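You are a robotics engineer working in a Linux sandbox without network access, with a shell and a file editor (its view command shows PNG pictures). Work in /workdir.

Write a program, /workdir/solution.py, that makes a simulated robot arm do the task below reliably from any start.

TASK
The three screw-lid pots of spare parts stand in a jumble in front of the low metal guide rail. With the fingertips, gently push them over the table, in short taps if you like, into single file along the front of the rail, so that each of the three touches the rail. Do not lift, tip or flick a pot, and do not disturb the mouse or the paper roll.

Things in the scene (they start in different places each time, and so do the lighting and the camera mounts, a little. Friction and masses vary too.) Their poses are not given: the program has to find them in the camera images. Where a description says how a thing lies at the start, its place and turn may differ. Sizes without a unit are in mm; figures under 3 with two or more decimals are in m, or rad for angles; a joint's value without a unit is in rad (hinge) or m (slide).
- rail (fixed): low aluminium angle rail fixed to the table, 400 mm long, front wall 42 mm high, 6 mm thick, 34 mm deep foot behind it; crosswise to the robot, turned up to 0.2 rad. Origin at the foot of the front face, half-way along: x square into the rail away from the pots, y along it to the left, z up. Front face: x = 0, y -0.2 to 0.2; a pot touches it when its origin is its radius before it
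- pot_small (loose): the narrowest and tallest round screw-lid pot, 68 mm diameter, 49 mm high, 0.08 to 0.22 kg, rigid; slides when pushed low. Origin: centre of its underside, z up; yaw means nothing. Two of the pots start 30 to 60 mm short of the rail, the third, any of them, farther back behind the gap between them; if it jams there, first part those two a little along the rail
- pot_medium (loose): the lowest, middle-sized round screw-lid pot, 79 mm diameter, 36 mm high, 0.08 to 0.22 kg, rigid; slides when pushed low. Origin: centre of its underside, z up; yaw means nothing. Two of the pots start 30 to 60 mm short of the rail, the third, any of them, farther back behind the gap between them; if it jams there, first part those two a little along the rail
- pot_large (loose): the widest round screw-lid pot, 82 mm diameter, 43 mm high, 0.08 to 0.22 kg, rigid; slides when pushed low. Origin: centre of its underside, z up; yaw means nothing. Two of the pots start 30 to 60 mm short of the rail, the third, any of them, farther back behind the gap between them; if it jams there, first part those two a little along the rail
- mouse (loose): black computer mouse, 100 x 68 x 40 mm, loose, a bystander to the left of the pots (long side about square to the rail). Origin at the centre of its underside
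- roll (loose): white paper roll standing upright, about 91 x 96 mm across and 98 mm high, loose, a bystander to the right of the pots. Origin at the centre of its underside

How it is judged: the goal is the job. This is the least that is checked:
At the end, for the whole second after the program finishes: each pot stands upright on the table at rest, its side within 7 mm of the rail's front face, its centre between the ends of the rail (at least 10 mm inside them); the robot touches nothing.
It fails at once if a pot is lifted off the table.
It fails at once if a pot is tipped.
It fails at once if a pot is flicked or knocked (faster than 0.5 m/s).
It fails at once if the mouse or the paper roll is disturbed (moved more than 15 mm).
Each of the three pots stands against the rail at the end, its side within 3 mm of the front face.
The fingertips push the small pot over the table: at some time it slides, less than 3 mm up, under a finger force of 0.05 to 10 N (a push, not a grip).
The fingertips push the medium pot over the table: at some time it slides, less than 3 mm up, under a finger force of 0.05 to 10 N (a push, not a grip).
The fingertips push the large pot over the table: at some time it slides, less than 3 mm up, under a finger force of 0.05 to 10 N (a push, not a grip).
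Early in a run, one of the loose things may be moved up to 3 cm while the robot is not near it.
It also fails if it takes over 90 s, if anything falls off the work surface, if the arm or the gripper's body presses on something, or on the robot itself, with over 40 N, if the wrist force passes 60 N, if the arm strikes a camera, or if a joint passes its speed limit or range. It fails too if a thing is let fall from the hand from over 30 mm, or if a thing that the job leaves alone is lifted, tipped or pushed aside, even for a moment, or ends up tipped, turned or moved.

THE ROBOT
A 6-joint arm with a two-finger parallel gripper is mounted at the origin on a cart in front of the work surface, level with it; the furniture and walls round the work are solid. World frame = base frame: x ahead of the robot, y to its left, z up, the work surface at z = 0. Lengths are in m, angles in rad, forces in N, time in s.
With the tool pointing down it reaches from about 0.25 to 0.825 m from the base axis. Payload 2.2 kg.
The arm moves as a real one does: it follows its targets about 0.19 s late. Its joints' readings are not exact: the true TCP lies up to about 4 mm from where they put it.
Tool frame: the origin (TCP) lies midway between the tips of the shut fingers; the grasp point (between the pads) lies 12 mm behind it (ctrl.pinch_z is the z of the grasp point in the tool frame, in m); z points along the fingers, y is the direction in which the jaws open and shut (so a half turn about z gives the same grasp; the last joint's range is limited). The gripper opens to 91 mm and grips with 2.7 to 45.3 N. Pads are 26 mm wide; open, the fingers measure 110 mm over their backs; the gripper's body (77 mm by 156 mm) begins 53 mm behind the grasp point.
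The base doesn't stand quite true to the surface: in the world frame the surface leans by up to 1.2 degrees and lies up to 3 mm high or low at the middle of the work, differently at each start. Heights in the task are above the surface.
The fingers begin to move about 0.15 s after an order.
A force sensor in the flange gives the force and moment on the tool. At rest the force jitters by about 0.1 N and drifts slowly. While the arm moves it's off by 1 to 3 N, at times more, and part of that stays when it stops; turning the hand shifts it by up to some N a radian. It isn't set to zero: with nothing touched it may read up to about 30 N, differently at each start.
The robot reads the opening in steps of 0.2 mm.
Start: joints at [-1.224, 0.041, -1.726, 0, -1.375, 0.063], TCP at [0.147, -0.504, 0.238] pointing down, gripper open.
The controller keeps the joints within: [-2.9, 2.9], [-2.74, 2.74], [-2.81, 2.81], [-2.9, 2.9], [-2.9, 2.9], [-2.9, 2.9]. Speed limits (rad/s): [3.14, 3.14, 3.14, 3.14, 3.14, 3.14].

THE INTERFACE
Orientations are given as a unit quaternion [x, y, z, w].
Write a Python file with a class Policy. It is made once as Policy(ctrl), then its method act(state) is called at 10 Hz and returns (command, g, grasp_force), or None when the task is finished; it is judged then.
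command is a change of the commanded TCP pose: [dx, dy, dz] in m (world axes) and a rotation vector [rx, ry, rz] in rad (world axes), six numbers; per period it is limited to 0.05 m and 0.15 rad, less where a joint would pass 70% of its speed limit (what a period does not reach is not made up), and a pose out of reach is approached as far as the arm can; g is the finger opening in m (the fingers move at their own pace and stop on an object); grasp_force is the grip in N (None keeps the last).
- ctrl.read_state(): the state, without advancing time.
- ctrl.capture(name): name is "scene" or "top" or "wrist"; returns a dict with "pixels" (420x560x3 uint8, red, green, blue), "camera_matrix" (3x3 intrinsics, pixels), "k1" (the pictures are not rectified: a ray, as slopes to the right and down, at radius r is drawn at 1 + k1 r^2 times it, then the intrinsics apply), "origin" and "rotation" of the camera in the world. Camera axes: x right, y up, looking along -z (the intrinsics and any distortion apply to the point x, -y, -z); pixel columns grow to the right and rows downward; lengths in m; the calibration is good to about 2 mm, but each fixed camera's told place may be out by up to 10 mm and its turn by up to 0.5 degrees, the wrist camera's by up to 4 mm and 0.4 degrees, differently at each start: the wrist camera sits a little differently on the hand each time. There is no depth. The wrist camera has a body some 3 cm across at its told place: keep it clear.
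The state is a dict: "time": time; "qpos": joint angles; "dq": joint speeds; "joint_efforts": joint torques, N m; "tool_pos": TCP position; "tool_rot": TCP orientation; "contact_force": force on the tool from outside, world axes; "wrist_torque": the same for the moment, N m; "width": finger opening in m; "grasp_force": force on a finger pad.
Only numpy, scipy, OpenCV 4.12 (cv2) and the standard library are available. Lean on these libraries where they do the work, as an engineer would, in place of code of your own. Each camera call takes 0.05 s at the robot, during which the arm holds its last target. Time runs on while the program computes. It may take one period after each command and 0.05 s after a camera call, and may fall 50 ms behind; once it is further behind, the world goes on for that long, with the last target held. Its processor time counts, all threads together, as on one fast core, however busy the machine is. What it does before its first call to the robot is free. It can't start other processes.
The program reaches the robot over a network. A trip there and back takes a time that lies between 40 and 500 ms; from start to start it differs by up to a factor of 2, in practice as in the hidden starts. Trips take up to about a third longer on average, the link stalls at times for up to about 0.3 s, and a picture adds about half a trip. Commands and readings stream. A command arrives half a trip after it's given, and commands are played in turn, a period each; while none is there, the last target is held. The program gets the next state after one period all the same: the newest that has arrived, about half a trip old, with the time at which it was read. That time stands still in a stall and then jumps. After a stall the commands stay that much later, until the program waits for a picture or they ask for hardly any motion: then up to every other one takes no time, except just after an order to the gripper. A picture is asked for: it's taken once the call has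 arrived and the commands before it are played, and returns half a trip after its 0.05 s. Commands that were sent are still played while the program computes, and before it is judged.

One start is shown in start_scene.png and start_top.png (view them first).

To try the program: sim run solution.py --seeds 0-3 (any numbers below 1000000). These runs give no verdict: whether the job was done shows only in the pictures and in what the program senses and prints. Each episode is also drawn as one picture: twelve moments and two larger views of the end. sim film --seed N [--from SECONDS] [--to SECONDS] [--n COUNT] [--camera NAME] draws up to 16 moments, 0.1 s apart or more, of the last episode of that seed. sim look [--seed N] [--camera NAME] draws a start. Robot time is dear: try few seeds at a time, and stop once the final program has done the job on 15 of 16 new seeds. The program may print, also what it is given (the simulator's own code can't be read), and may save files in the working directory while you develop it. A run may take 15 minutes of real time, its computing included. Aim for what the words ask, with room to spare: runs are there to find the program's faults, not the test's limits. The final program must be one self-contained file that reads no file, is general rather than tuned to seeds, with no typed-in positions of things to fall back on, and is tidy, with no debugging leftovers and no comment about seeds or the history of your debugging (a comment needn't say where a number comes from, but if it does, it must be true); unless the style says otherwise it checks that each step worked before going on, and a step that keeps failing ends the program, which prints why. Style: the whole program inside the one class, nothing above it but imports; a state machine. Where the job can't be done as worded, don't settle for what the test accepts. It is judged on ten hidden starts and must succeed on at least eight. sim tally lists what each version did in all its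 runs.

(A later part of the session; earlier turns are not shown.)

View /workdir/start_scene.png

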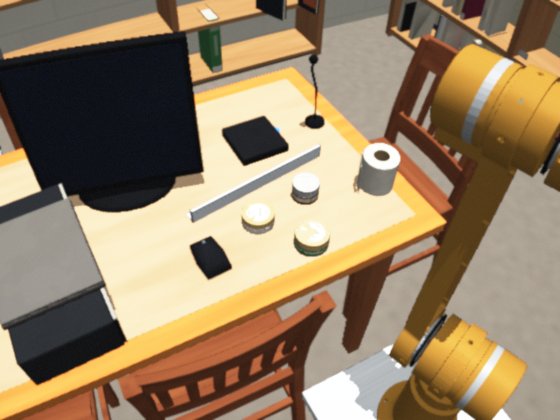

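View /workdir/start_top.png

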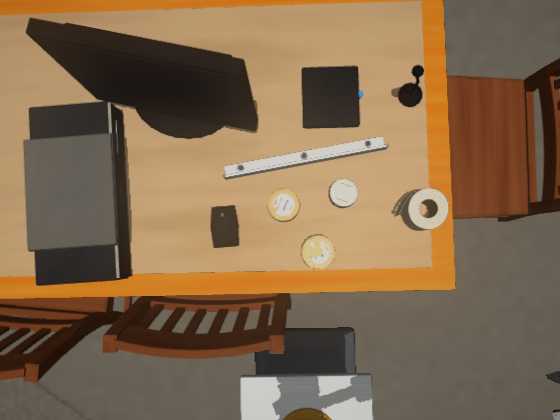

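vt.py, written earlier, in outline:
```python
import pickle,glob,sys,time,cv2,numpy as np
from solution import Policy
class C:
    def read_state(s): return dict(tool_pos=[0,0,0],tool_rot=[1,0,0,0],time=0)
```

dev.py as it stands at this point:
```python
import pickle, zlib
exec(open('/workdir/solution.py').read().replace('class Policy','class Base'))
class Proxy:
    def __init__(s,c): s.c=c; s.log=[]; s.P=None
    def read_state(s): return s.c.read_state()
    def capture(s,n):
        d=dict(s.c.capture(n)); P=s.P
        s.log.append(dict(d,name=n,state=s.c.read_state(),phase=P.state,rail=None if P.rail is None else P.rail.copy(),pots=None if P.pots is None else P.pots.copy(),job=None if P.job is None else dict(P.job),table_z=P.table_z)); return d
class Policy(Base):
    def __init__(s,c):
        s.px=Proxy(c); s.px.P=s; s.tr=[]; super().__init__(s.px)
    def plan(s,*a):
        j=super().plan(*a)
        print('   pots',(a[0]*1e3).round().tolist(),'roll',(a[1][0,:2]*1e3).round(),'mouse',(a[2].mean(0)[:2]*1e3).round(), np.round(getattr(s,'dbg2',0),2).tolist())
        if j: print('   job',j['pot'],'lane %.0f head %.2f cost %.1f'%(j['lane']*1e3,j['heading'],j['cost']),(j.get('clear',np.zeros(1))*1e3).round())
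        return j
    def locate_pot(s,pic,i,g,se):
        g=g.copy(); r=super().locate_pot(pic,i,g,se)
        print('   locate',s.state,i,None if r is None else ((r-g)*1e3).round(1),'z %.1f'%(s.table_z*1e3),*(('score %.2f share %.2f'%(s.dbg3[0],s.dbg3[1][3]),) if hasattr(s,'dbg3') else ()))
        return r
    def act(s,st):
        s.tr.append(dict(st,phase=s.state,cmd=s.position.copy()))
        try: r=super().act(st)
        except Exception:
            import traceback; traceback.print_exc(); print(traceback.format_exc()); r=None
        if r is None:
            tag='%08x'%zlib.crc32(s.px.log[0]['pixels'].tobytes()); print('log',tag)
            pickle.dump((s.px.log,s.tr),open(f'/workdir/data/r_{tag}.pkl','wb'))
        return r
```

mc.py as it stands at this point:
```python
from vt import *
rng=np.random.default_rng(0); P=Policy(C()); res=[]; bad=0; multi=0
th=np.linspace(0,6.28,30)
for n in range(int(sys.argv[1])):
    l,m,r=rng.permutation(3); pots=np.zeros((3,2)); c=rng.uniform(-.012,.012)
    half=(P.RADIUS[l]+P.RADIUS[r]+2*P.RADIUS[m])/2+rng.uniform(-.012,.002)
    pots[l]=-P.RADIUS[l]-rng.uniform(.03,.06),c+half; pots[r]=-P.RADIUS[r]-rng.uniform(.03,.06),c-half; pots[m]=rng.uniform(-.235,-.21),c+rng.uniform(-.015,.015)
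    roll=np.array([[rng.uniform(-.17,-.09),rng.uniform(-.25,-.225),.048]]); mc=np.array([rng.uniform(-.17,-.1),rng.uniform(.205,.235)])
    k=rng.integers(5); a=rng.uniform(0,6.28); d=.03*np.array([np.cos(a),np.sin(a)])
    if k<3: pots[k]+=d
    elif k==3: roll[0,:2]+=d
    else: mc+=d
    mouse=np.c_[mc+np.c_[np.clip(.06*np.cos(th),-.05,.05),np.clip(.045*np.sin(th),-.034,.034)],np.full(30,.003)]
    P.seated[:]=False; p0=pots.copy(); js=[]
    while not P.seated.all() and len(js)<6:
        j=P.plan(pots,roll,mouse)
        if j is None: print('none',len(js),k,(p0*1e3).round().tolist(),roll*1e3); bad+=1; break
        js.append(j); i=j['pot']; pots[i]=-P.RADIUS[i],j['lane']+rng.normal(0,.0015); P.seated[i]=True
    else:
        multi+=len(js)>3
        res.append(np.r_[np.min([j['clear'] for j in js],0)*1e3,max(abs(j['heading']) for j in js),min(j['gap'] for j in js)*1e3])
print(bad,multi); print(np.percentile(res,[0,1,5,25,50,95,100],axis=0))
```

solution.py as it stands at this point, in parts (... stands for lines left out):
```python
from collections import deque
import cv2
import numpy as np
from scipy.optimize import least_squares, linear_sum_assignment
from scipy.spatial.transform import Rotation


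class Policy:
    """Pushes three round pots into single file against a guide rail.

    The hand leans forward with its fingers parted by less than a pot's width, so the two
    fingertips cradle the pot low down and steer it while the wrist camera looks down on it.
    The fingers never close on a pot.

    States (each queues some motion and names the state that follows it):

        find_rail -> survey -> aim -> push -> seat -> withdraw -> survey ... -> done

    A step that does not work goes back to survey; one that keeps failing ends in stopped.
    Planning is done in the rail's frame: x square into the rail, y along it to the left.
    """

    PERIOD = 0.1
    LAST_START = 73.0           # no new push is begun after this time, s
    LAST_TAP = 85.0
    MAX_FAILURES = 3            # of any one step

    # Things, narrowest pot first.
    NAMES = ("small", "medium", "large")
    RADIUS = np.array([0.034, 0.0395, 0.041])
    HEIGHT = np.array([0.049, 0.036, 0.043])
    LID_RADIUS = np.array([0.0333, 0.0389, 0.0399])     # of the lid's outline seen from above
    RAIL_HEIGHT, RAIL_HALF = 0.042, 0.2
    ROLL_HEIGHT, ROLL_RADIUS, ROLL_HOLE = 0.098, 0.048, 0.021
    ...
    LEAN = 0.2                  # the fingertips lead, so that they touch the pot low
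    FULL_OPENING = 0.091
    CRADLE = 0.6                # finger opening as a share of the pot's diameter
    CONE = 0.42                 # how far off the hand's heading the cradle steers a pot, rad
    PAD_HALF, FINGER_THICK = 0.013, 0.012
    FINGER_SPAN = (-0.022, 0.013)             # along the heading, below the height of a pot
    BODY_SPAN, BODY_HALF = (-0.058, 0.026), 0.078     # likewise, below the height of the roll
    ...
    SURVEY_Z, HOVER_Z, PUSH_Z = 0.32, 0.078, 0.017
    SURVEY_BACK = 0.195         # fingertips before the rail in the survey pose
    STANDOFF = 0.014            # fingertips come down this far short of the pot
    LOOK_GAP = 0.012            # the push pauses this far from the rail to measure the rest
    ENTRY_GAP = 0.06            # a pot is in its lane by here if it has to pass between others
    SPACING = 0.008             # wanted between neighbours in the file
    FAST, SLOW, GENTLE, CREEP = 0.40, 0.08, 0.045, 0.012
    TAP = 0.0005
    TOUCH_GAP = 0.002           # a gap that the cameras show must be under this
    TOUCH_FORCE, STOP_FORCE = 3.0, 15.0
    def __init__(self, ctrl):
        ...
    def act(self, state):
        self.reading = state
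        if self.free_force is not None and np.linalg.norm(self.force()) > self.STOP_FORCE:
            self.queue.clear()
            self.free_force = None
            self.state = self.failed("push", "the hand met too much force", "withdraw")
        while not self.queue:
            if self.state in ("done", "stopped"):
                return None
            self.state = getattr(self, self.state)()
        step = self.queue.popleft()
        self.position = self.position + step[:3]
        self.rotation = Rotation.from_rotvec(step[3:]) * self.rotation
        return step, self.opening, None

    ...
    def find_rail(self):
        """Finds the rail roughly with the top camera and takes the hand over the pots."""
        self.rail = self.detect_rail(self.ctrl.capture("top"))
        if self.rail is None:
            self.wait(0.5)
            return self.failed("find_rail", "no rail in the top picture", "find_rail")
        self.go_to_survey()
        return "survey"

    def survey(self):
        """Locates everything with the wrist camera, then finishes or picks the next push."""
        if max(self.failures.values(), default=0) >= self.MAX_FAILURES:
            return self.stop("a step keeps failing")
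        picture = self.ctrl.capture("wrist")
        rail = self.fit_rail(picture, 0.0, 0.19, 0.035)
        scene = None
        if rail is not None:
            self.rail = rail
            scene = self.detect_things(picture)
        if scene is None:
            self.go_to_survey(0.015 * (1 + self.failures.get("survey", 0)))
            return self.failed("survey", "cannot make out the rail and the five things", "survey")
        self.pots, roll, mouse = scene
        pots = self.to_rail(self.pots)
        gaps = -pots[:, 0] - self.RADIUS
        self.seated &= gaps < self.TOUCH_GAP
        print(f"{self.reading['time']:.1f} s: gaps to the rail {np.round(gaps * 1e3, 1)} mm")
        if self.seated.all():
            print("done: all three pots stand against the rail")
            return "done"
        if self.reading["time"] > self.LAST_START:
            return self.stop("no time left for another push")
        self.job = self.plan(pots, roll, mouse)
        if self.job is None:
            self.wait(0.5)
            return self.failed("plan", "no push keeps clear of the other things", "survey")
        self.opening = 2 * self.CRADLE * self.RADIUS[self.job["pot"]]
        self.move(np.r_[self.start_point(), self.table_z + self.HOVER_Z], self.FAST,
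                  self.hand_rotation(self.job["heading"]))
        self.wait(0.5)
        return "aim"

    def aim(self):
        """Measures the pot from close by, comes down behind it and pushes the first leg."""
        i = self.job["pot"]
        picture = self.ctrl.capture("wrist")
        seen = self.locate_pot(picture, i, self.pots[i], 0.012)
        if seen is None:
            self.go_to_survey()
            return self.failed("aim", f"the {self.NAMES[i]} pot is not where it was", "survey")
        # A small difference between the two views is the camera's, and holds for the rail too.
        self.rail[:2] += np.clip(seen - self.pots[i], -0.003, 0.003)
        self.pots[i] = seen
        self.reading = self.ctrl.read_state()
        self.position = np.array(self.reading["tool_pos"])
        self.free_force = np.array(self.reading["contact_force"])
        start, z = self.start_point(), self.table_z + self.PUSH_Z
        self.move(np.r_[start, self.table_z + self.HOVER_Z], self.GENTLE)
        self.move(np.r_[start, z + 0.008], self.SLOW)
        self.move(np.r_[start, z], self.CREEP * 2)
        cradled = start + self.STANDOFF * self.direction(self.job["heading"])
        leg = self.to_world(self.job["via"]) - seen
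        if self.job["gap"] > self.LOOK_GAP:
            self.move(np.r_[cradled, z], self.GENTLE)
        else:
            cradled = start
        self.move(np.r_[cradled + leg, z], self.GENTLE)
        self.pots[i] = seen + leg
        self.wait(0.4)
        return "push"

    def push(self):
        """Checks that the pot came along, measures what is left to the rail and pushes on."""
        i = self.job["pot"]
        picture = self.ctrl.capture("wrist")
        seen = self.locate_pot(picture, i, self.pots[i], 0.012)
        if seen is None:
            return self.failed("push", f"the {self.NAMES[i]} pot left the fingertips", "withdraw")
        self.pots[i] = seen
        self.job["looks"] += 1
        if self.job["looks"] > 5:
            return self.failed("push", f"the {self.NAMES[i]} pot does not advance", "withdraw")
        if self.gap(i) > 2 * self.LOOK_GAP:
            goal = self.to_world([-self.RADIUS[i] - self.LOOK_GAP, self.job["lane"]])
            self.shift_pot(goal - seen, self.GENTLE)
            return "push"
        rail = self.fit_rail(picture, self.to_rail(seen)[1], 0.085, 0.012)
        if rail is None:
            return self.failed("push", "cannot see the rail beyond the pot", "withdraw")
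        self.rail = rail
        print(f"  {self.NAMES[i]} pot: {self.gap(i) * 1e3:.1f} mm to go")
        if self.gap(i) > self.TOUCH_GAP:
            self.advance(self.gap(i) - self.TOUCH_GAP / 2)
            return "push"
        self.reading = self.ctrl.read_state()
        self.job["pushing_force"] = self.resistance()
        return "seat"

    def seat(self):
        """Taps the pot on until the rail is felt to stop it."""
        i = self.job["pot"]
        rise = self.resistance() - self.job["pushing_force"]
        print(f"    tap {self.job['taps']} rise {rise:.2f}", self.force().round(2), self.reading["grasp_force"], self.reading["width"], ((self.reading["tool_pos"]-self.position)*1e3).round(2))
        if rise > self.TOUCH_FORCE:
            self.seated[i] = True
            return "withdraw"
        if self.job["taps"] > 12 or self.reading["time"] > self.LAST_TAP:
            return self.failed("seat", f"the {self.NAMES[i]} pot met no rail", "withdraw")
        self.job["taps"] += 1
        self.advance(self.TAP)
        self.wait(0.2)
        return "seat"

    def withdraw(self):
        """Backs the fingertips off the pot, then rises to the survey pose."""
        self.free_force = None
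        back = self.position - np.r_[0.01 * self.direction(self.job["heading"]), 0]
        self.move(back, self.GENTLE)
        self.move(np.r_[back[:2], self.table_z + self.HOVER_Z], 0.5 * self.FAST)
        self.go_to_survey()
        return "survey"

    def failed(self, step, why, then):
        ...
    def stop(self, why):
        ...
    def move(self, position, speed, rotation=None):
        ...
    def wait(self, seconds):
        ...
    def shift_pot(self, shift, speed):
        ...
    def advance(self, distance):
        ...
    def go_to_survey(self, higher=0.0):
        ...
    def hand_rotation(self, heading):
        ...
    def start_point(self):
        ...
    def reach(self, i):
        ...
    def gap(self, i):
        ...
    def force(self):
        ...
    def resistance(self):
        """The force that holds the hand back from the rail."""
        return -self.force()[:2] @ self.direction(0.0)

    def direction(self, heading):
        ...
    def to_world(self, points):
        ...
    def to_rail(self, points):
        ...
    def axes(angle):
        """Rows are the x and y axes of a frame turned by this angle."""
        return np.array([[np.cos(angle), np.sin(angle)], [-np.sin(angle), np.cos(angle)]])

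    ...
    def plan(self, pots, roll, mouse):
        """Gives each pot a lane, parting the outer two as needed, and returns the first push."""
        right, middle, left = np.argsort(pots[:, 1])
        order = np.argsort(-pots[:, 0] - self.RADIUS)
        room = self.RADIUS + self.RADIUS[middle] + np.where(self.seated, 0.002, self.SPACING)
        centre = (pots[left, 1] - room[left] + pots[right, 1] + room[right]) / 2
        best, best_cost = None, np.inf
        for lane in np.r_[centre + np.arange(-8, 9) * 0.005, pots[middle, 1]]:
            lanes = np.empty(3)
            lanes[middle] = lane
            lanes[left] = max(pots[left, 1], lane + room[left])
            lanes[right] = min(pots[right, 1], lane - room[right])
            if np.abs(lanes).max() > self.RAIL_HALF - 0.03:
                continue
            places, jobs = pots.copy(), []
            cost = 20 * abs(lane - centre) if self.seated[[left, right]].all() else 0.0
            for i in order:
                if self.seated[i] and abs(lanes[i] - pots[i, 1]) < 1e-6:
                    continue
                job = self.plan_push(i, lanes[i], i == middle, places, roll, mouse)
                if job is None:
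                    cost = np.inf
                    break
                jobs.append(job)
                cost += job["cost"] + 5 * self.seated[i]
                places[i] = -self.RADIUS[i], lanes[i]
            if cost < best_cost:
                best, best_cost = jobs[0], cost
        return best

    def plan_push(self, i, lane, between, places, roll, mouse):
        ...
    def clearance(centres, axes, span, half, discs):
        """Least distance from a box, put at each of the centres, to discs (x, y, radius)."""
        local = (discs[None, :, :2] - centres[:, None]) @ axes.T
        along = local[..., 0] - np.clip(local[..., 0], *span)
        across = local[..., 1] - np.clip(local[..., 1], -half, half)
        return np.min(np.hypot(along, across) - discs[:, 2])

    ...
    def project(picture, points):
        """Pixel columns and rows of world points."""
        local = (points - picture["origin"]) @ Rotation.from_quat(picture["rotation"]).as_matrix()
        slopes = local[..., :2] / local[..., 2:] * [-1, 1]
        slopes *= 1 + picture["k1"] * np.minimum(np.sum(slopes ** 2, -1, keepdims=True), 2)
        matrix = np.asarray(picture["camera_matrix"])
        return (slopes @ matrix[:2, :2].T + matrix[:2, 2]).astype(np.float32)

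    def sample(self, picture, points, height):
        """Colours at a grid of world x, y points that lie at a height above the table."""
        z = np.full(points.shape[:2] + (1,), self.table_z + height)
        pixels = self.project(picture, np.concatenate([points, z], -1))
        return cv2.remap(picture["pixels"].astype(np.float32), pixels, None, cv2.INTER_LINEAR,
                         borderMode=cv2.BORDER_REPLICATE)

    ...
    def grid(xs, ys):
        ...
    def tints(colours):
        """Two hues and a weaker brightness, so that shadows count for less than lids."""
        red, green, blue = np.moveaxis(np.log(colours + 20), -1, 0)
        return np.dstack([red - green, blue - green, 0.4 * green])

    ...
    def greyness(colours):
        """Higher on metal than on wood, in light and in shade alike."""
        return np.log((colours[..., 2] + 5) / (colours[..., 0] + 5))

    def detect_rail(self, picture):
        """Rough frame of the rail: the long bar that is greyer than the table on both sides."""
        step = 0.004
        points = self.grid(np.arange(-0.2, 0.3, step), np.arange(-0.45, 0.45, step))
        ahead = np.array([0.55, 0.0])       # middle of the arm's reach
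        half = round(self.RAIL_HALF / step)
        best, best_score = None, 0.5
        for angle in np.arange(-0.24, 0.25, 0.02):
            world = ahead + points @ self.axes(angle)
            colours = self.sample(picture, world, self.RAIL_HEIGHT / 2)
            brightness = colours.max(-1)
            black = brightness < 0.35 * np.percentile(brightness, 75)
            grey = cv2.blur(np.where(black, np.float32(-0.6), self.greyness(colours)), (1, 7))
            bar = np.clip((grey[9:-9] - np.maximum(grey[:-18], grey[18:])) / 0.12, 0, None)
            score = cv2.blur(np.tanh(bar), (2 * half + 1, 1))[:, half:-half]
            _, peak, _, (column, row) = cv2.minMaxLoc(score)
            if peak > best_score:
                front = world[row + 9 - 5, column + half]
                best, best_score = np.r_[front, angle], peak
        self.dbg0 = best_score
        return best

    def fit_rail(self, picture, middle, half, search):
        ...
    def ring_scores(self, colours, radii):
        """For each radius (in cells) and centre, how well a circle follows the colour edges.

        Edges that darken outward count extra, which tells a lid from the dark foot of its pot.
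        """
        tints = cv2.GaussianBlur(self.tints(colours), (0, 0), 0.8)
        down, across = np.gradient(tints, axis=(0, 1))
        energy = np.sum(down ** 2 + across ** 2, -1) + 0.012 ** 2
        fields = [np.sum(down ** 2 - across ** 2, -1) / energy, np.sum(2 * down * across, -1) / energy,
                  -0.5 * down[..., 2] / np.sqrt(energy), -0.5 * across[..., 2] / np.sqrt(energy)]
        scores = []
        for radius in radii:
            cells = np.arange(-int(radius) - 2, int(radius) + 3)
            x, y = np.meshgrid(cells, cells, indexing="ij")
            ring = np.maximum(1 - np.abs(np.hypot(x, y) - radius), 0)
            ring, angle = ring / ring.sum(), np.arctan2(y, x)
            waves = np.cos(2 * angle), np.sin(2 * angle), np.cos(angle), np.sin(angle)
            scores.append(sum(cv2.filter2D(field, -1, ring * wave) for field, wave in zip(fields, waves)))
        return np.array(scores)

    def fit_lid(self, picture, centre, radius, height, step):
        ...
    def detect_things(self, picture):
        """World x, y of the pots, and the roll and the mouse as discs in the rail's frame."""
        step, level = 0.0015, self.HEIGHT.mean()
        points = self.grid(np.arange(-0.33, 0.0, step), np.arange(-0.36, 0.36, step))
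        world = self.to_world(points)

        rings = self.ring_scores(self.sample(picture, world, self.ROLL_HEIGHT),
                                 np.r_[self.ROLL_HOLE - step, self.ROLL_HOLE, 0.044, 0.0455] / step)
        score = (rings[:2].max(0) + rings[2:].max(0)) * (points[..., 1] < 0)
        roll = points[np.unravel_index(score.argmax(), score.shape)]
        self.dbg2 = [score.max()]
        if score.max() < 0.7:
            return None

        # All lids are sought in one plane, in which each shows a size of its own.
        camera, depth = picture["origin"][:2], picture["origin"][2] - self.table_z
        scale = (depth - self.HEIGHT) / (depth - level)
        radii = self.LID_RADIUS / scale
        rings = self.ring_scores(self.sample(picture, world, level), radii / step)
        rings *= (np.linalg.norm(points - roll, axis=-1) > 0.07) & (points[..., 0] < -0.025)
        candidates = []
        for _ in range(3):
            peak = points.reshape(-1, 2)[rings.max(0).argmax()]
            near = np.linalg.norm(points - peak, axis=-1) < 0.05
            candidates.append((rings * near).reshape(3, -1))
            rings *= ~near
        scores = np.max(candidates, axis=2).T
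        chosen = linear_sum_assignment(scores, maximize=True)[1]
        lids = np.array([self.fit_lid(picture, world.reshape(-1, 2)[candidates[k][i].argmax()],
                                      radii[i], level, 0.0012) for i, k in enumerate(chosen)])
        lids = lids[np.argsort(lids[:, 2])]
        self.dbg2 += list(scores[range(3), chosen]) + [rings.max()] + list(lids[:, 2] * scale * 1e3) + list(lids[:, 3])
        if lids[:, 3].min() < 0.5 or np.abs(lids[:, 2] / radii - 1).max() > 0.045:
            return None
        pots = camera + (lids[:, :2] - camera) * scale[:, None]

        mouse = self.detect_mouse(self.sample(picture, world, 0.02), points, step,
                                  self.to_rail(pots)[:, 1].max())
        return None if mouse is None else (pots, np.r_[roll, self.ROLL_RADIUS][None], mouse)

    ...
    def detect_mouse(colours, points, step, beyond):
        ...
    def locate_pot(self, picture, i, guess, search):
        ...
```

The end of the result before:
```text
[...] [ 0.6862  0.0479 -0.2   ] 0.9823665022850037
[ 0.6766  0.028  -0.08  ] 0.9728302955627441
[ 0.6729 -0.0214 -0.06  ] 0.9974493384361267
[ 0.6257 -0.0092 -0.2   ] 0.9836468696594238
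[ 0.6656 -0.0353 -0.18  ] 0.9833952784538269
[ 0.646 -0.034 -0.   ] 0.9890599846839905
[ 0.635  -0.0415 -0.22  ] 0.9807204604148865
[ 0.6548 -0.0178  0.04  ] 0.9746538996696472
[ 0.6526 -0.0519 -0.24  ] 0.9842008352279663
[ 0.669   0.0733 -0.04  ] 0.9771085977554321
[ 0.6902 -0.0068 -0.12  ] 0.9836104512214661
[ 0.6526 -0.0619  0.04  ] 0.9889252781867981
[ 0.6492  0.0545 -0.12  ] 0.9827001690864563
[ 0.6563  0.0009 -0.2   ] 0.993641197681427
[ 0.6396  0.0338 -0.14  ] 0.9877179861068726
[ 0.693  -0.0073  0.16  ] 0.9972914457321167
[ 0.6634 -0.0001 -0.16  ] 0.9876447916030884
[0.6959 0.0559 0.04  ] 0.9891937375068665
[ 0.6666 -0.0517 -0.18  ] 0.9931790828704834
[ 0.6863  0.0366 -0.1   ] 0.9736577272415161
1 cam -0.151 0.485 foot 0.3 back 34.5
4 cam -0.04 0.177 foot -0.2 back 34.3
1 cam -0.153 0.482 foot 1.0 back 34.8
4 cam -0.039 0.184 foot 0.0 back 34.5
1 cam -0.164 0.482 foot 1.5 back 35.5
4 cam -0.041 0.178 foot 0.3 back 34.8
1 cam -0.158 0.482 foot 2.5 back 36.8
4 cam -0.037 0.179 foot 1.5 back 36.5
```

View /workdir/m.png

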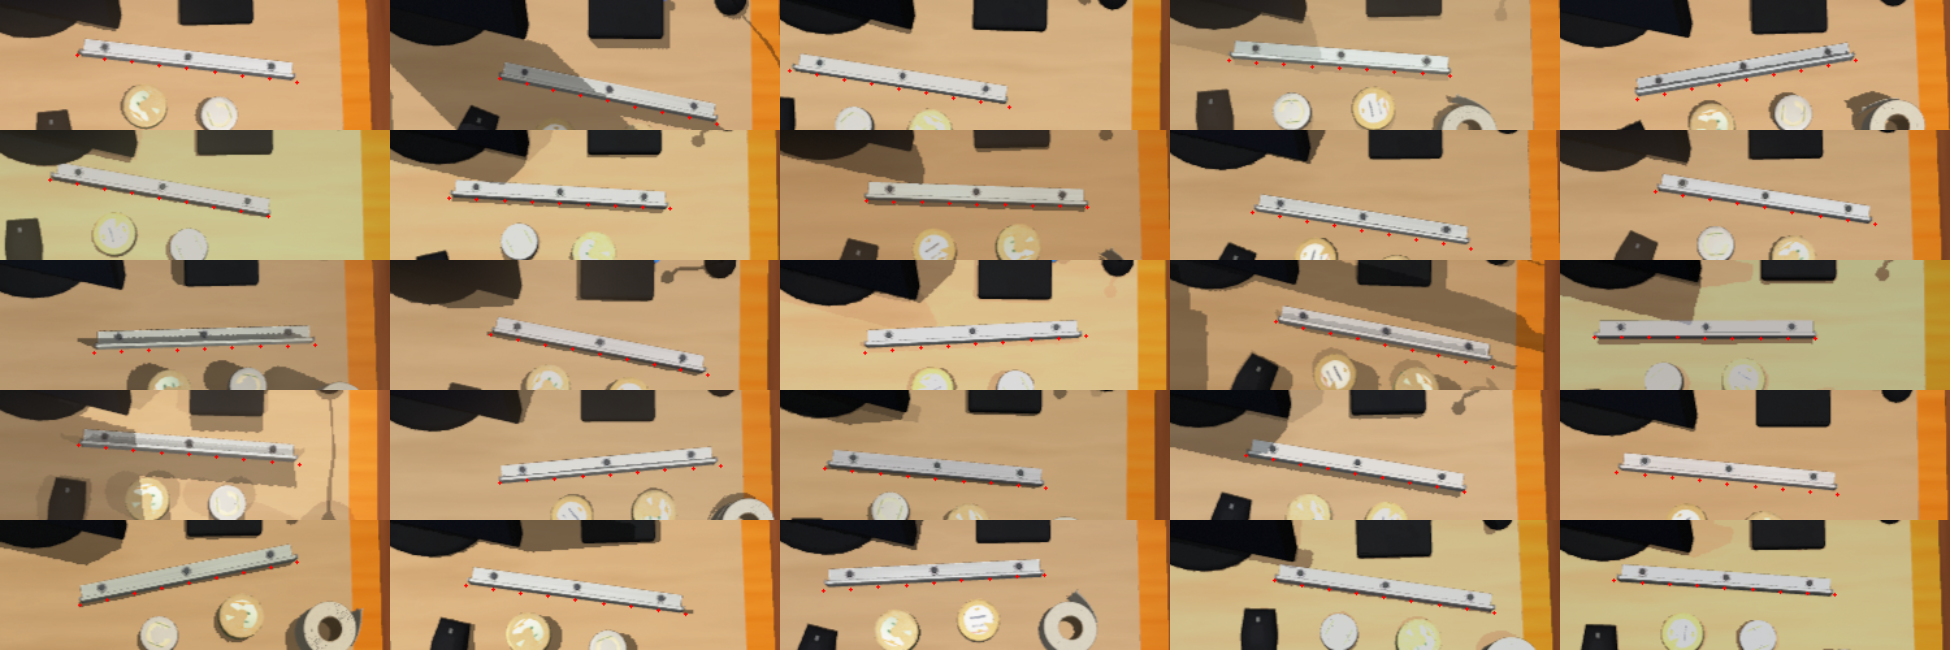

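```bash
cd /workdir; cat > solution.py <<'E'
from collections import deque

import cv2
import numpy as np
from scipy.optimize import least_squares, linear_sum_assignment
from scipy.spatial.transform import Rotation


class Policy:
    """Pushes three round pots into single file against a guide rail.

    The hand leans forward with its fingers parted by less than a pot's width, so that the two
    fingertips nudge the pot low down from behind and steer it, while the wrist camera looks
    down on it. The fingers never close on a pot.

    States (each queues some motion and names the state that follows it):

        find_rail -> survey -> aim -> push -> seat -> withdraw -> survey ... -> done

    A step that does not work is tried afresh; one that keeps failing ends in stopped.
    Planning is done in the rail's frame: x square into the rail, y along it to the left.
    Headings are angles from that x axis. Units are m, rad, N and s.
    """

    PERIOD = 0.1
    LAST_START, LAST_TAP = 73.0, 84.0       # no push, no tap is begun after these times
    MAX_FAILURES = 3                        # of any one step
    MAX_LOOKS, MAX_TAPS = 8, 20             # in one push

    # The things, narrowest pot first.
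    NAMES = ("small", "medium", "large")
    RADIUS = np.array([0.034, 0.0395, 0.041])
    HEIGHT = np.array([0.049, 0.036, 0.043])
    LID_RADIUS = np.array([0.0333, 0.0389, 0.0399])     # of the outline seen from above
    RAIL_HEIGHT, RAIL_DEPTH, RAIL_HALF = 0.042, 0.034, 0.2
    ROLL_HEIGHT, ROLL_RADIUS, ROLL_HOLE = 0.098, 0.048, 0.021
    MOUSE_LENGTH, MOUSE_WIDTH, MOUSE_HEIGHT = 0.1, 0.068, 0.04

    # The hand.
    LEAN = 0.2                      # the fingertips lead, so that they touch the pot low
    FULL_OPENING = 0.091
    CRADLE = 0.6                    # finger opening as a share of the pot's diameter
    CONE = 0.42                     # how far off the hand's heading the fingertips steer a pot
    HEADINGS = np.arange(-9, 10) * 0.14     # at all of these the fingers stay short of the rail
    PAD_HALF, FINGER_THICK, BODY_HALF = 0.013, 0.012, 0.078
    FINGER_SPAN = (-0.022, 0.013)   # along the heading, below the height of a pot
    BODY_SPAN = (-0.058, 0.026)     # along the heading, below the height of the roll

    # The work.
    SURVEY_Z, HOVER_Z, PUSH_Z = 0.32, 0.078, 0.017      # heights of the fingertips
    SURVEY_BACK = 0.195             # the fingertips stand this far before the rail to survey
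    STANDOFF = 0.014                # they come down this far short of the pot
    ENTRY_GAP = 0.06                # a pot that has to pass between others is in its lane by here
    LOOK_GAP = 0.012                # the push pauses this far from the rail to measure the rest
    TOUCH_GAP = 0.002               # a pot seen nearer to the rail than this may be touching it
    SPACING = 0.008                 # wanted between neighbours in the file
    LEAST_PUSH = 0.008              # every pot is pushed at least this far
    TAP = 0.0005
    FAST, SLOW, GENTLE, CREEP = 0.40, 0.08, 0.045, 0.012
    TOUCH_FORCE, STOP_FORCE = 3.0, 15.0

    def __init__(self, ctrl):
        cv2.setNumThreads(1)
        self.ctrl = ctrl
        self.state = "find_rail"
        self.queue = deque()
        self.failures = {}
        self.fatal = None           # why the program is about to stop
        self.reading = ctrl.read_state()
        self.position = np.array(self.reading["tool_pos"])      # the commanded pose
        self.rotation = Rotation.from_quat(self.reading["tool_rot"])
        self.opening = self.FULL_OPENING
        self.free_force = None      # force reading with nothing touched; set while the hand is low
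        self.table_z = 0.0          # height of the table as the wrist camera has it
        self.rail = None            # world x, y and angle of the rail's frame
        self.pots = None            # world x, y of each pot
        self.pushed = np.zeros(3, bool)
        self.seated = np.zeros(3, bool)
        self.job = None             # the push in hand

    def act(self, state):
        self.reading = state
        if self.free_force is not None and np.linalg.norm(self.force()) > self.STOP_FORCE:
            self.queue.clear()
            self.state = self.failed("push", "the hand met too much force", "withdraw")
        while not self.queue:
            if self.fatal and self.state != "withdraw":
                self.state = self.stop()
            if self.state in ("done", "stopped"):
                return None
            self.state = getattr(self, self.state)()
        step = self.queue.popleft()
        self.position = self.position + step[:3]
        self.rotation = Rotation.from_rotvec(step[3:]) * self.rotation
        return step, self.opening, None

    # ---------------------------------------------------------------- states

    def find_rail(self):
        """Finds the rail roughly with the top camera and takes the hand over the pots."""
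        self.rail = self.detect_rail(self.look("top"))
        if self.rail is None:
            self.wait(0.5)
            return self.failed("find_rail", "no rail in the top picture", "find_rail")
        self.go_to_survey()
        return "survey"

    def survey(self):
        """Locates everything with the wrist camera, then finishes or picks the next push."""
        picture = self.look("wrist")
        things = self.detect_things(picture) if self.fit_rail(picture, 0.0, 0.19, 0.03) else None
        if things is None:
            self.go_to_survey(0.02 * (1 + self.failures.get("survey", 0)))
            return self.failed("survey", "cannot make out the rail and the five things", "survey")
        self.pots, roll, mouse = things
        gaps = np.array([self.gap(i) for i in range(3)])
        self.seated &= gaps < self.TOUCH_GAP
        print(f"{self.reading['time']:.1f} s, gaps to the rail:",
              ", ".join(f"{name} {gap * 1e3:.1f} mm" for name, gap in zip(self.NAMES, gaps)))
        if self.seated.all():
            print("done: each pot was felt to meet the rail and is seen standing against it")
            return "done"
        if self.reading["time"] > self.LAST_START:
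            self.fatal = "no time left for another push"
            return "stopped"
        self.job = self.plan(self.to_rail(self.pots), roll, mouse)
        if self.job is None:
            self.wait(0.5)
            return self.failed("plan", "no push keeps clear of the other things", "survey")
        self.opening = 2 * self.CRADLE * self.RADIUS[self.job["pot"]]
        self.move(np.r_[self.start_point(), self.table_z + self.HOVER_Z], self.FAST,
                  self.hand_rotation(self.job["heading"]))
        self.wait(0.5)
        return "aim"

    def aim(self):
        """Measures the pot from close by, comes down behind it and pushes the first leg."""
        i = self.job["pot"]
        picture = self.look("wrist")
        if np.linalg.norm(self.reading["tool_pos"] - self.position) > 0.006:
            self.wait(0.5)
            return self.failed("approach", "the hand is not where it was sent", "aim")
        seen = self.locate_pot(picture, i)
        if seen is None:
            self.go_to_survey()
            return self.failed("aim", f"the {self.NAMES[i]} pot is not where it was", "survey")
        # A small difference between the two views is the camera's, and holds for the rail too.
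        self.rail[:2] += np.clip(seen - self.pots[i], -0.003, 0.003)
        self.pots[i] = seen
        self.free_force = np.array(self.reading["contact_force"])
        start, z = self.start_point(), self.table_z + self.PUSH_Z
        self.move(np.r_[start, self.table_z + self.HOVER_Z], self.GENTLE)
        self.move(np.r_[start, z], self.SLOW)
        self.wait(0.2)
        self.move(np.r_[start + self.STANDOFF * self.direction(self.job["heading"]), z], self.GENTLE)
        self.shift_pot(self.to_world(self.job["via"]) - seen, self.GENTLE)
        return "push"

    def push(self):
        """Checks that the pot came along, measures what is left to the rail and pushes on."""
        i = self.job["pot"]
        picture = self.look("wrist")
        seen = self.locate_pot(picture, i)
        if seen is None:
            return self.failed("push", f"the {self.NAMES[i]} pot left the fingertips", "withdraw")
        self.pots[i] = seen
        self.job["looks"] += 1
        if self.job["looks"] > self.MAX_LOOKS:
            return self.failed("push", f"the {self.NAMES[i]} pot does not advance", "withdraw")
        if self.gap(i) > 2 * self.LOOK_GAP:
            goal = self.to_world([-self.RADIUS[i] - self.LOOK_GAP, self.job["lane"]])
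            self.shift_pot(goal - seen, self.GENTLE)
            return "push"
        if not self.fit_rail(picture, self.to_rail(seen)[1], 0.085, 0.01):
            return self.failed("push", "cannot see the rail beyond the pot", "withdraw")
        if self.gap(i) > self.TOUCH_GAP:
            self.advance(self.gap(i) - self.TOUCH_GAP / 2)
            return "push"
        self.job["resistance"] = self.resistance()
        return "seat"

    def seat(self):
        """Taps the pot on until the rail is felt to stop it."""
        i = self.job["pot"]
        if self.resistance() > self.job["resistance"] + self.TOUCH_FORCE:
            print(f"  the {self.NAMES[i]} pot met the rail at {self.resistance():.1f} N")
            self.pushed[i] = self.seated[i] = True
            return "withdraw"
        if self.job["taps"] >= self.MAX_TAPS or self.reading["time"] > self.LAST_TAP:
            return self.failed("seat", f"the {self.NAMES[i]} pot met no rail", "withdraw")
        self.job["taps"] += 1
        self.advance(self.TAP)
        self.wait(0.2)
        return "seat"

    def withdraw(self):
        """Backs the fingertips off the pot, then rises to the survey pose."""
        self.free_force = None
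        back = self.reading["tool_pos"] - np.r_[0.01 * self.direction(self.job["heading"]), 0]
        self.move(back, self.GENTLE)
        self.move(np.r_[back[:2], self.table_z + self.HOVER_Z], self.FAST / 2)
        self.go_to_survey()
        return "survey"

    def failed(self, step, why, then):
        """Counts a failure of a step and returns the state to carry on with."""
        self.failures[step] = self.failures.get(step, 0) + 1
        print(f"{step} failed: {why}")
        if self.failures[step] >= self.MAX_FAILURES:
            self.fatal = f"{step} failed {self.failures[step]} times ({why})"
        return then

    def stop(self):
        left = [name for name, seated in zip(self.NAMES, self.seated) if not seated]
        print(f"stopped: {self.fatal}; not known to be at the rail: {', '.join(left) or 'none'}")
        return "stopped"

    # ---------------------------------------------------------------- motion

    def move(self, position, speed, rotation=None):
        """Queues a smooth straight move from where the queued motion ends."""
        shift, turn = position - self.queued_position(), np.zeros(3)
        if rotation is not None:
            turn = (rotation * self.rotation.inv()).as_rotvec()
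        seconds = max(np.linalg.norm(shift) / speed, np.linalg.norm(turn) / 0.8)
        t = np.linspace(0, 1, int(np.ceil(seconds / self.PERIOD)) + 2)
        self.queue.extend(share * np.r_[shift, turn] for share in np.diff(t * t * (3 - 2 * t)))

    def wait(self, seconds):
        self.queue.extend(np.zeros(6) for _ in range(round(seconds / self.PERIOD)))

    def queued_position(self):
        return self.position + sum(step[:3] for step in self.queue)

    def shift_pot(self, shift, speed):
        """Queues a push of the pot at the fingertips and notes where that should leave it."""
        self.move(self.queued_position() + np.r_[shift, 0], speed)
        self.wait(0.4)
        self.pots[self.job["pot"]] += shift

    def advance(self, distance):
        """Pushes the pot slowly this much nearer to the rail."""
        closing = self.job["closing"]
        self.shift_pot(self.direction(closing) * distance / np.cos(closing), self.CREEP)

    def go_to_survey(self, higher=0.0):
        self.opening = self.FULL_OPENING
        self.move(np.r_[self.to_world([-self.SURVEY_BACK, 0]), self.SURVEY_Z + higher],
                  self.FAST, self.hand_rotation(0.0))
        self.wait(0.5)

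    def hand_rotation(self, heading):
        return Rotation.from_euler("xyz", [np.pi, -self.LEAN, self.rail[2] + heading])

    def start_point(self):
        i = self.job["pot"]
        return self.pots[i] - (self.reach(i) + self.STANDOFF) * self.direction(self.job["heading"])

    def force(self):
        return self.reading["contact_force"] - self.free_force

    def resistance(self):
        """The force that holds the hand back from the rail."""
        return -self.force()[:2] @ self.direction(0.0)

    # ---------------------------------------------------------------- geometry

    def reach(self, i):
        """How far ahead of the TCP the centre of pot i lies when both fingertips touch it."""
        return self.PAD_HALF + self.RADIUS[i] * np.sqrt(1 - self.CRADLE ** 2)

    def gap(self, i):
        return -self.to_rail(self.pots[i])[0] - self.RADIUS[i]

    def direction(self, heading):
        """World unit vector of a heading."""
        return self.axes(self.rail[2] + heading)[0]

    def to_world(self, points):
        return self.rail[:2] + np.asarray(points) @ self.axes(self.rail[2])

    def to_rail(self, points):
        return (np.asarray(points) - self.rail[:2]) @ self.axes(self.rail[2]).T

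    @staticmethod
    def axes(angle):
        """Rows are the x and y axes of a frame turned by this angle."""
        return np.array([[np.cos(angle), np.sin(angle)], [-np.sin(angle), np.cos(angle)]])

    @staticmethod
    def grid(xs, ys):
        return np.stack(np.meshgrid(xs, ys, indexing="ij"), -1)

    @staticmethod
    def clearance(centres, axes, span, half, discs):
        """Least distance from a box, put at each of the centres, to discs (x, y, radius)."""
        local = (discs[None, :, :2] - centres[:, None]) @ axes.T
        along = local[..., 0] - np.clip(local[..., 0], *span)
        across = local[..., 1] - np.clip(local[..., 1], -half, half)
        return np.min(np.hypot(along, across) - discs[:, 2])

    # ---------------------------------------------------------------- planning

    def plan(self, pots, roll, mouse):
        """Gives each pot a lane, parting the outer two as needed, and returns the first push."""
        right, middle, left = np.argsort(pots[:, 1])
        order = sorted([left, right], key=lambda i: -pots[i, 0] - self.RADIUS[i]) + [middle]
        room = self.RADIUS + self.RADIUS[middle] + np.where(self.seated, 0.001, self.SPACING)
        centre = (pots[left, 1] - room[left] + pots[right, 1] + room[right]) / 2
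        offsets = np.arange(-8, 9) * 0.005
        best, best_cost = None, np.inf
        for lane in np.r_[centre + offsets, pots[middle, 1]]:
            lanes = {middle: lane, left: max(pots[left, 1], lane + room[left]),
                     right: min(pots[right, 1], lane - room[right])}
            places, jobs = pots.copy(), []
            cost = 50 * abs(lane - centre) * self.seated[[left, right]].all()
            for i in order:
                if self.seated[i] and lanes[i] == pots[i, 1]:
                    continue
                jobs.append(self.plan_push(i, lanes[i], i == middle, places, roll, mouse))
                if jobs[-1] is None:
                    cost = np.inf
                    break
                cost += jobs[-1]["cost"] + 10 * self.seated[i]
                places[i] = -self.RADIUS[i], lanes[i]
            if cost < best_cost:
                best, best_cost = jobs[0], cost
        if best is not None:
            return best
        # Too crowded for that: make room by putting an outer pot at the rail in any lane.
        jobs = [self.plan_push(i, lane, False, pots, roll, mouse)
                for i in (left, right) if not self.seated[i] for lane in pots[i, 1] + offsets]
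        return min(filter(None, jobs), key=lambda job: job["cost"], default=None)

    def plan_push(self, i, lane, between, places, roll, mouse):
        """The best way to push pot i to the rail in a lane, or None if there is no clear one.

        The pot goes straight to a point `via` short of the rail, then on at the heading `closing`.
        """
        radius, start = self.RADIUS[i], places[i]
        end = np.array([-radius, lane])
        if abs(lane) > self.RAIL_HALF - 0.035:
            return None
        if not self.pushed[i] and np.linalg.norm(end - start) < self.LEAST_PUSH:
            return None
        rest = min(end[0] - start[0], self.ENTRY_GAP if between else self.LOOK_GAP)
        others = np.delete(np.c_[places, self.RADIUS], i, axis=0)
        bystanders = np.vstack([roll, mouse])
        half = self.CRADLE * radius + self.FINGER_THICK
        least, wanted = np.array([[0.002, 0.006, 0.006, 0.006], [0.016, 0.03, 0.035, 0.03]])
        t = np.linspace(0, 1, 5)[:, None]
        jobs = []
        for heading in self.HEADINGS:
            closing = np.clip(0.0, heading - self.CONE, heading + self.CONE)
            via = end - rest * np.array([1, np.tan(closing)])
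            leg = via - start
            course = np.arctan2(leg[1], leg[0]) if np.linalg.norm(leg) > 0.003 else heading
            if abs(course - heading) > self.CONE:
                continue
            axes = self.axes(heading)
            path = np.vstack([start + t * leg, via + t * (end - via)])
            hand = np.vstack([start - self.STANDOFF * axes[0], path]) - self.reach(i) * axes[0]
            if self.clearance(path, axes, (0, 0), 0, others) < radius - 0.001:
                continue
            clear = np.array([self.clearance(hand, axes, self.FINGER_SPAN, half, others),
                              self.clearance(hand, axes, self.FINGER_SPAN, half, bystanders),
                              self.clearance(hand, axes, self.BODY_SPAN, self.BODY_HALF, roll),
                              self.clearance(path, axes, (0, 0), 0, bystanders) - radius])
            if (clear < least).any():
                continue
            cost = (heading ** 2 + (course - heading) ** 2 + 10 * abs(lane - start[1])
                    + np.sum((np.maximum(wanted - clear, 0) / 0.012) ** 2))
            jobs.append(dict(pot=i, lane=lane, heading=heading, closing=closing, via=via,
                             cost=cost, looks=0, taps=0, clear=clear))
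        return min(jobs, key=lambda job: job["cost"], default=None)

    # ---------------------------------------------------------------- vision

    def look(self, camera):
        picture = self.ctrl.capture(camera)
        self.reading = self.ctrl.read_state()
        return picture

    @staticmethod
    def project(picture, points):
        """Pixel columns and rows of world points."""
        local = (points - picture["origin"]) @ Rotation.from_quat(picture["rotation"]).as_matrix()
        slopes = local[..., :2] / local[..., 2:] * [-1, 1]
        slopes *= 1 + picture["k1"] * np.sum(slopes ** 2, -1, keepdims=True)
        matrix = picture["camera_matrix"]
        return (slopes @ matrix[:2, :2].T + matrix[:2, 2]).astype(np.float32)

    def sample(self, picture, points, height):
        """Colours at a grid of world x, y points that lie at a height above the table."""
        z = np.full(points.shape[:2] + (1,), self.table_z + height)
        pixels = self.project(picture, np.concatenate([points, z], -1))
        return cv2.remap(picture["pixels"].astype(np.float32), pixels, None, cv2.INTER_LINEAR,
                         borderMode=cv2.BORDER_REPLICATE)

    @staticmethod
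    def greyness(colours):
        """Higher on metal than on wood, in light and in shade alike."""
        return np.log((colours[..., 2] + 5) / (colours[..., 0] + 5))

    @staticmethod
    def tints(colours):
        """Two hues and a weaker brightness, so that shadows count for less than lids."""
        red, green, blue = np.moveaxis(np.log(colours + 20), -1, 0)
        return np.dstack([red - green, blue - green, 0.4 * green])

    def detect_rail(self, picture):
        """Rough frame of the rail: the long bar that is greyer than the table on both sides."""
        step = 0.004
        points = self.grid(np.arange(-0.2, 0.3, step), np.arange(-0.45, 0.45, step))
        ahead = np.array([0.55, 0.0])       # middle of the arm's reach
        half, flank = round(self.RAIL_HALF / step), round(self.RAIL_DEPTH / step) + 1
        best, best_score = None, 0.6
        for angle in np.arange(-0.24, 0.25, 0.02):
            world = ahead + points @ self.axes(angle)
            colours = self.sample(picture, world, self.RAIL_HEIGHT / 2)
            brightness = colours.max(-1)
            black = brightness < 0.35 * np.percentile(brightness, 75)
            grey = cv2.blur(np.where(black, np.float32(-0.6), self.greyness(colours)), (1, 7))
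            bar = grey[flank:-flank] - np.maximum(grey[:-2 * flank], grey[2 * flank:])
            score = cv2.blur(np.tanh(np.maximum(bar, 0) / 0.12), (2 * half + 1, 1))[:, half:-half]
            _, peak, _, (column, row) = cv2.minMaxLoc(score)
            if peak > best_score:
                front = world[row + flank // 2 + 1, column + half]
                best, best_score = np.r_[front, angle], peak
        return best

    def fit_rail(self, picture, middle, half, search):
        """Corrects the rail's frame from a stretch of it; False if its edges do not show.

        The edges are the foot of the face, the back of the rail and the top of the face.
        """
        step = search / 40
        xs, ys = np.arange(-66, 67) * step, np.linspace(-half, half, 81)
        points = self.grid(xs, middle + ys)
        back = points + [self.RAIL_DEPTH, 0]
        top = self.sample(picture, self.to_world(points), self.RAIL_HEIGHT).min(-1)
        views = [self.greyness(self.sample(picture, self.to_world(points), 0.0)),
                 -self.greyness(self.sample(picture, self.to_world(back), 0.0)),
                 0.5 * top / np.median(top)]
        views = np.array([cv2.GaussianBlur(view, (0, 0), 1.0) for view in views])
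        rising, xs = np.maximum(views[:, 4:] - views[:, :-4], 0), xs[2:-2]

        columns = np.arange(len(ys))
        trials = self.grid(np.arange(-20, 21), np.arange(-40, 41)).reshape(-1, 2)
        lines = np.rint(len(xs) // 2 + trials[:, 1:] + trials[:, :1] * ys / half).astype(int)
        votes = np.tanh(rising / 0.25).sum(0)
        window = lines[votes[lines, columns].sum(1).argmax()] + np.arange(-4, 5)[:, None]
        near = rising[:, window, columns]
        strong = near.max(1) > 0.08
        self.dbg = strong.sum(1)
        if strong.sum() < len(ys):
            return False
        edge = (np.sum(near ** 2 * xs[window], 1) / (np.sum(near ** 2, 1) + 1e-9))[strong]
        along = np.broadcast_to(ys, strong.shape)[strong]
        offset, slope = least_squares(lambda p: p[0] + p[1] * along - edge, [np.median(edge), 0],
                                      loss="soft_l1", f_scale=step, x_scale=[1, 10]).x
        self.rail = np.r_[self.to_world([offset - slope * middle, 0]), self.rail[2] - slope]
        return True

    def ring_scores(self, colours, radii):
        """For each radius (in cells) and centre, how well a circle follows the colour edges.

        Edges that darken outward count extra, which tells a lid from the dark foot of its pot.
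        """
        tints = cv2.GaussianBlur(self.tints(colours), (0, 0), 0.8)
        down, across = np.gradient(tints, axis=(0, 1))
        energy = np.sum(down ** 2 + across ** 2, -1) + 0.012 ** 2
        fields = (np.sum(down ** 2 - across ** 2, -1) / energy,
                  np.sum(2 * down * across, -1) / energy,
                  -0.5 * down[..., 2] / np.sqrt(energy),
                  -0.5 * across[..., 2] / np.sqrt(energy))
        scores = []
        for radius in radii:
            cells = np.arange(-int(radius) - 2, int(radius) + 3)
            x, y = np.meshgrid(cells, cells, indexing="ij")
            ring, angle = np.maximum(1 - np.abs(np.hypot(x, y) - radius), 0), np.arctan2(y, x)
            waves = np.cos(2 * angle), np.sin(2 * angle), np.cos(angle), np.sin(angle)
            scores.append(sum(cv2.filter2D(field, -1, wave * ring / ring.sum())
                              for field, wave in zip(fields, waves)))
        return np.array(scores)

    def fit_lid(self, picture, centre, radius, height, step):
        """Refines a circle on the colour edges near it; returns x, y, radius and share on an edge."""
        angles = np.linspace(0, 2 * np.pi, 120, endpoint=False)
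        spokes = np.c_[np.cos(angles), np.sin(angles)]
        offsets = np.arange(-12, 13)
        circle = np.r_[centre, radius]
        for width in (6, 3):
            radii = circle[2] + offsets * step / 2
            colours = self.sample(picture, circle[:2] + spokes[:, None] * radii[:, None], height)
            tints = cv2.GaussianBlur(self.tints(colours), (0, 0), 1.4, sigmaY=0.7)
            change = np.gradient(tints, axis=1)
            strength = np.linalg.norm(change, axis=-1)
            peaks = (strength >= np.roll(strength, 1, 1)) & (strength > np.roll(strength, -1, 1))
            peaks &= (strength > 0.004) & (np.abs(offsets) <= width)
            peaks &= change[..., 2] < 0.6 * strength        # not from a dark side to the table
            found = np.flatnonzero(peaks.any(1))
            if len(found) < len(angles) / 4:
                return np.r_[circle, 0.0]
            k = (peaks * strength * np.exp(-(offsets / width) ** 2))[found].argmax(1)
            a, b, c = (strength[found, k + d] for d in (-1, 0, 1))
            edge = radii[k] + step / 4 * (a - c) / (a - 2 * b + c)
            points = circle[:2] + spokes[found] * edge[:, None]
            fit = least_squares(lambda p: np.linalg.norm(points - p[:2], axis=1) - p[2], circle,
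                                loss="cauchy", f_scale=step / 2)
            circle = fit.x
        return np.r_[circle, np.sum(np.abs(fit.fun) < step) / len(angles)]

    def detect_things(self, picture):
        """World x, y of the pots, and the roll and the mouse as discs in the rail's frame."""
        step = 0.0015
        points = self.grid(np.arange(-0.33, 0.02, step), np.arange(-0.36, 0.36, step))
        roll = self.detect_roll(picture, points, step)
        pots = None if roll is None else self.detect_pots(picture, points, step, roll[0, :2])
        if pots is None:
            return None
        mouse = self.detect_mouse(picture, points, step, self.to_rail(pots)[:, 1].max())
        return None if mouse is None else (pots, roll, mouse)

    def detect_roll(self, picture, points, step):
        """The roll is the ring with a hole in it on the right."""
        radii = np.r_[self.ROLL_HOLE - step, self.ROLL_HOLE, self.ROLL_RADIUS - [3 * step, 2 * step]]
        colours = self.sample(picture, self.to_world(points), self.ROLL_HEIGHT)
        rings = self.ring_scores(colours, radii / step)
        score = (rings[:2].max(0) + rings[2:].max(0)) * (points[..., 1] < -0.13)
        self.dbg2 = [score.max()]
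        if score.max() < 0.7:
            return None
        return np.r_[points.reshape(-1, 2)[score.argmax()], self.ROLL_RADIUS][None]

    def detect_pots(self, picture, points, step, roll):
        """All three lids are sought in one plane, in which each shows a size of its own."""
        world, level = self.to_world(points), self.HEIGHT.mean()
        camera, depth = picture["origin"][:2], picture["origin"][2] - self.table_z
        scale = (depth - self.HEIGHT) / (depth - level)
        radii = self.LID_RADIUS / scale
        rings = self.ring_scores(self.sample(picture, world, level), radii / step)
        rings *= (np.linalg.norm(points - roll, axis=-1) > 0.07) & (points[..., 0] < -0.025)
        candidates = []
        for _ in range(3):
            peak = points.reshape(-1, 2)[rings.max(0).argmax()]
            near = np.linalg.norm(points - peak, axis=-1) < 0.05
            candidates.append((rings * near).reshape(3, -1))
            rings *= ~near
        chosen = linear_sum_assignment(np.max(candidates, axis=2).T, maximize=True)[1]
        lids = np.array([self.fit_lid(picture, world.reshape(-1, 2)[candidates[k][i].argmax()],
                                      radii[i], level, 0.0012) for i, k in enumerate(chosen)])
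        lids = lids[np.argsort(lids[:, 2])]
        self.dbg2 += list(np.max(candidates, axis=2).T[range(3), chosen]) + [rings.max()] + list(lids[:, 2] * scale * 1e3) + list(lids[:, 3])
        if lids[:, 3].min() < 0.5 or np.abs(lids[:, 2] / radii - 1).max() > 0.045:
            return None
        return camera + (lids[:, :2] - camera) * scale[:, None]

    def detect_mouse(self, picture, points, step, leftmost):
        """The mouse is the darkest patch of its size to the left of the pots; two discs cover it."""
        brightness = self.sample(picture, self.to_world(points), self.MOUSE_HEIGHT / 2).max(-1)
        patch = cv2.blur(brightness, (round(self.MOUSE_WIDTH / step), round(self.MOUSE_LENGTH / step)))
        x, y = np.moveaxis(points, -1, 0)
        patch[(x < -0.215) | (x > -0.05) | (y < leftmost + 0.06) | (y > 0.3)] = np.inf
        self.dbg2.append(patch.min() / np.median(brightness))
        if patch.min() > 0.7 * np.median(brightness):
            return None
        centre = points.reshape(-1, 2)[patch.argmin()]
        return np.c_[centre + [[-0.02, 0], [0.02, 0]], [0.046, 0.046]]

    def locate_pot(self, picture, i):
        """World x, y of pot i seen from close by; its apparent size gives the table's height."""
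        step, search = 0.0007, 0.013
        span = np.arange(-90, 91) * step
        world = self.pots[i] + self.grid(span, span)
        radii = self.LID_RADIUS[i] * np.linspace(0.93, 1.07, 9)
        rings = self.ring_scores(self.sample(picture, world, self.HEIGHT[i]), radii / step)
        rings *= np.linalg.norm(world - self.pots[i], axis=-1) < search + 0.003
        k, row, column = np.unravel_index(rings.argmax(), rings.shape)
        lid = self.fit_lid(picture, world[row, column], radii[k], self.HEIGHT[i], step)
        self.dbg3 = (rings.max(), lid)
        if lid[3] < 0.55 or np.linalg.norm(lid[:2] - self.pots[i]) > search:
            return None
        camera, scale = picture["origin"], self.LID_RADIUS[i] / lid[2]
        depth = camera[2] - self.table_z - self.HEIGHT[i]
        self.table_z = np.clip(self.table_z + depth * (1 - scale), -0.012, 0.012)
        return camera[:2] + (lid[:2] - camera[:2]) * scale
E
python3 - <<'E'
s=open('dev.py').read()
s=s.replace("""    def locate_pot(s,pic,i,g,se):
        g=g.copy(); r=super().locate_pot(pic,i,g,se)""","""    def fit_rail(s,pic,m,h,se):
        r0=s.rail.copy(); ok=super().fit_rail(pic,m,h,se)
        print('   rail',s.state,ok,'moved %.1f'%(s.to_rail(r0[:2]+m*s.axes(r0[2])[1])[0]*1e3),getattr(s,'dbg',''),'' if s.state!='push' else 'gap %.1f'%(s.gap(s.job['pot'])*1e3)); return ok
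    def withdraw(s):
        print('   taps',s.job['taps']); return super().withdraw()
    def locate_pot(s,pic,i):
        g=s.pots[i].copy(); r=super().locate_pot(pic,i)""")
open('dev.py','w').write(s)
s=open('mc.py').read()
s=s.replace("mouse=np.c_[mc+np.c_[np.clip(.06*np.cos(th),-.05,.05),np.clip(.045*np.sin(th),-.034,.034)],np.full(30,.003)]","mouse=np.c_[mc+[[-.02,0],[.02,0]],[.046,.046]]").replace("P.seated[:]=False;","P.seated[:]=False;P.pushed[:]=False;").replace("P.seated[i]=True","P.seated[i]=P.pushed[i]=True").replace(",min(j['gap'] for j in js)*1e3",",len(js)")
open('mc.py','w').write(s)
E
cat > replay.py <<'E'
from vt import *
for f in (sys.argv[1:] or sorted(glob.glob('data/r_*'))):
    L,T=pickle.load(open(f,'rb')); P=Policy(C()); print(f)
    for k,d in enumerate(L):
        if d['phase']=='find_rail': P.rail=P.detect_rail(d); continue
        if d['phase']=='survey':
            if k>1: P.rail=d['rail']
            r0=P.rail.copy(); ok=P.fit_rail(d,0,.19,.03); t=P.detect_things(d)
            if t: P.pots=t[0]
            print(' S',ok,(P.to_rail(r0[:2])[0]*1e3).round(1),P.dbg,np.round(P.dbg2,2),t and np.round([P.gap(i)*1e3 for i in range(3)],1),t and (t[2].mean(0)[:2]*1e3).round())
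        else:
            P.rail=d['rail'];P.pots=d['pots'].copy();i=d['job']['pot'];p=P.locate_pot(d,i)
            if p is None: print('  lost',k,P.dbg3); continue
            P.pots[i]=p
            if d['phase']=='push' and P.gap(i)<.024:
                g=P.gap(i); ok=P.fit_rail(d,P.to_rail(p)[1],.085,.01); print('   P',i,ok,P.dbg,'%.1f %.1f z %.1f'%(g*1e3,P.gap(i)*1e3,P.table_z*1e3))
E
python3 replay.py; python3 mc.py 400
```

```text
data/r_01ac0cd9.pkl
none 2 1 [[-92.0, -64.0], [-111.0, 56.0], [-212.0, 17.0]] [[-144.1622 -227.1843   48.    ]]
none 2 0 [[-181.0, -13.0], [-71.0, 69.0], [-91.0, -59.0]] [[-109.2123 -244.2835   48.    ]]
none 2 2 [[-211.0, -14.0], [-89.0, -74.0], [-111.0, 30.0]] [[-135.755  -242.8399   48.    ]]
none 2 1 [[-64.0, 63.0], [-185.0, -28.0], [-98.0, -77.0]] [[-115.2345 -237.7053   48.    ]]
none 2 2 [[-74.0, 58.0], [-212.0, -7.0], [-111.0, -56.0]] [[-119.6481 -228.0123   48.    ]]
none 1 2 [[-90.0, 69.0], [-95.0, -84.0], [-205.0, -39.0]] [[-139.6011 -239.2495   48.    ]]
none 2 0 [[-112.0, -45.0], [-220.0, -7.0], [-81.0, 74.0]] [[ -92.4861 -225.0021   48.    ]]
7 0
[[  2.6529  25.3084   8.5401  12.804    0.       3.    ]
 [  4.0794  28.8746  14.7012  24.9273   0.       3.    ]
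 [  8.9998  36.4917  26.8815  33.236    0.14     3.    ]
 [ 13.3922  51.3228  33.5762  50.329    0.28     3.    ]
 [ 16.6776  64.0397  39.5347  59.7741   0.28     3.    ]
 [ 22.0468  82.851   70.8794  82.8102   0.7      3.    ]
 [ 34.4357  97.5428 108.483   97.5026   1.26     3.    ]]
Traceback (most recent call last):
  File "/workdir/replay.py", line 8, in <module>
    r0=P.rail.copy(); ok=P.fit_rail(d,0,.19,.03); t=P.detect_things(d)
                                                    ~~~~~~~~~~~~~~~^^^
  File "/workdir/solution.py", line 518, in detect_things
    roll = self.detect_roll(picture, points, step)
  File "/workdir/solution.py", line 527, in detect_roll
    radii = np.r_[self.ROLL_HOLE - step, self.ROLL_HOLE, self.ROLL_RADIUS - [3 * step, 2 * step]]
                                                         ~~~~~~~~~~~~~~~~~^~~~~~~~~~~~~~~~~~~~~~
TypeError: unsupported operand type(s) for -: 'float' and 'list'
```

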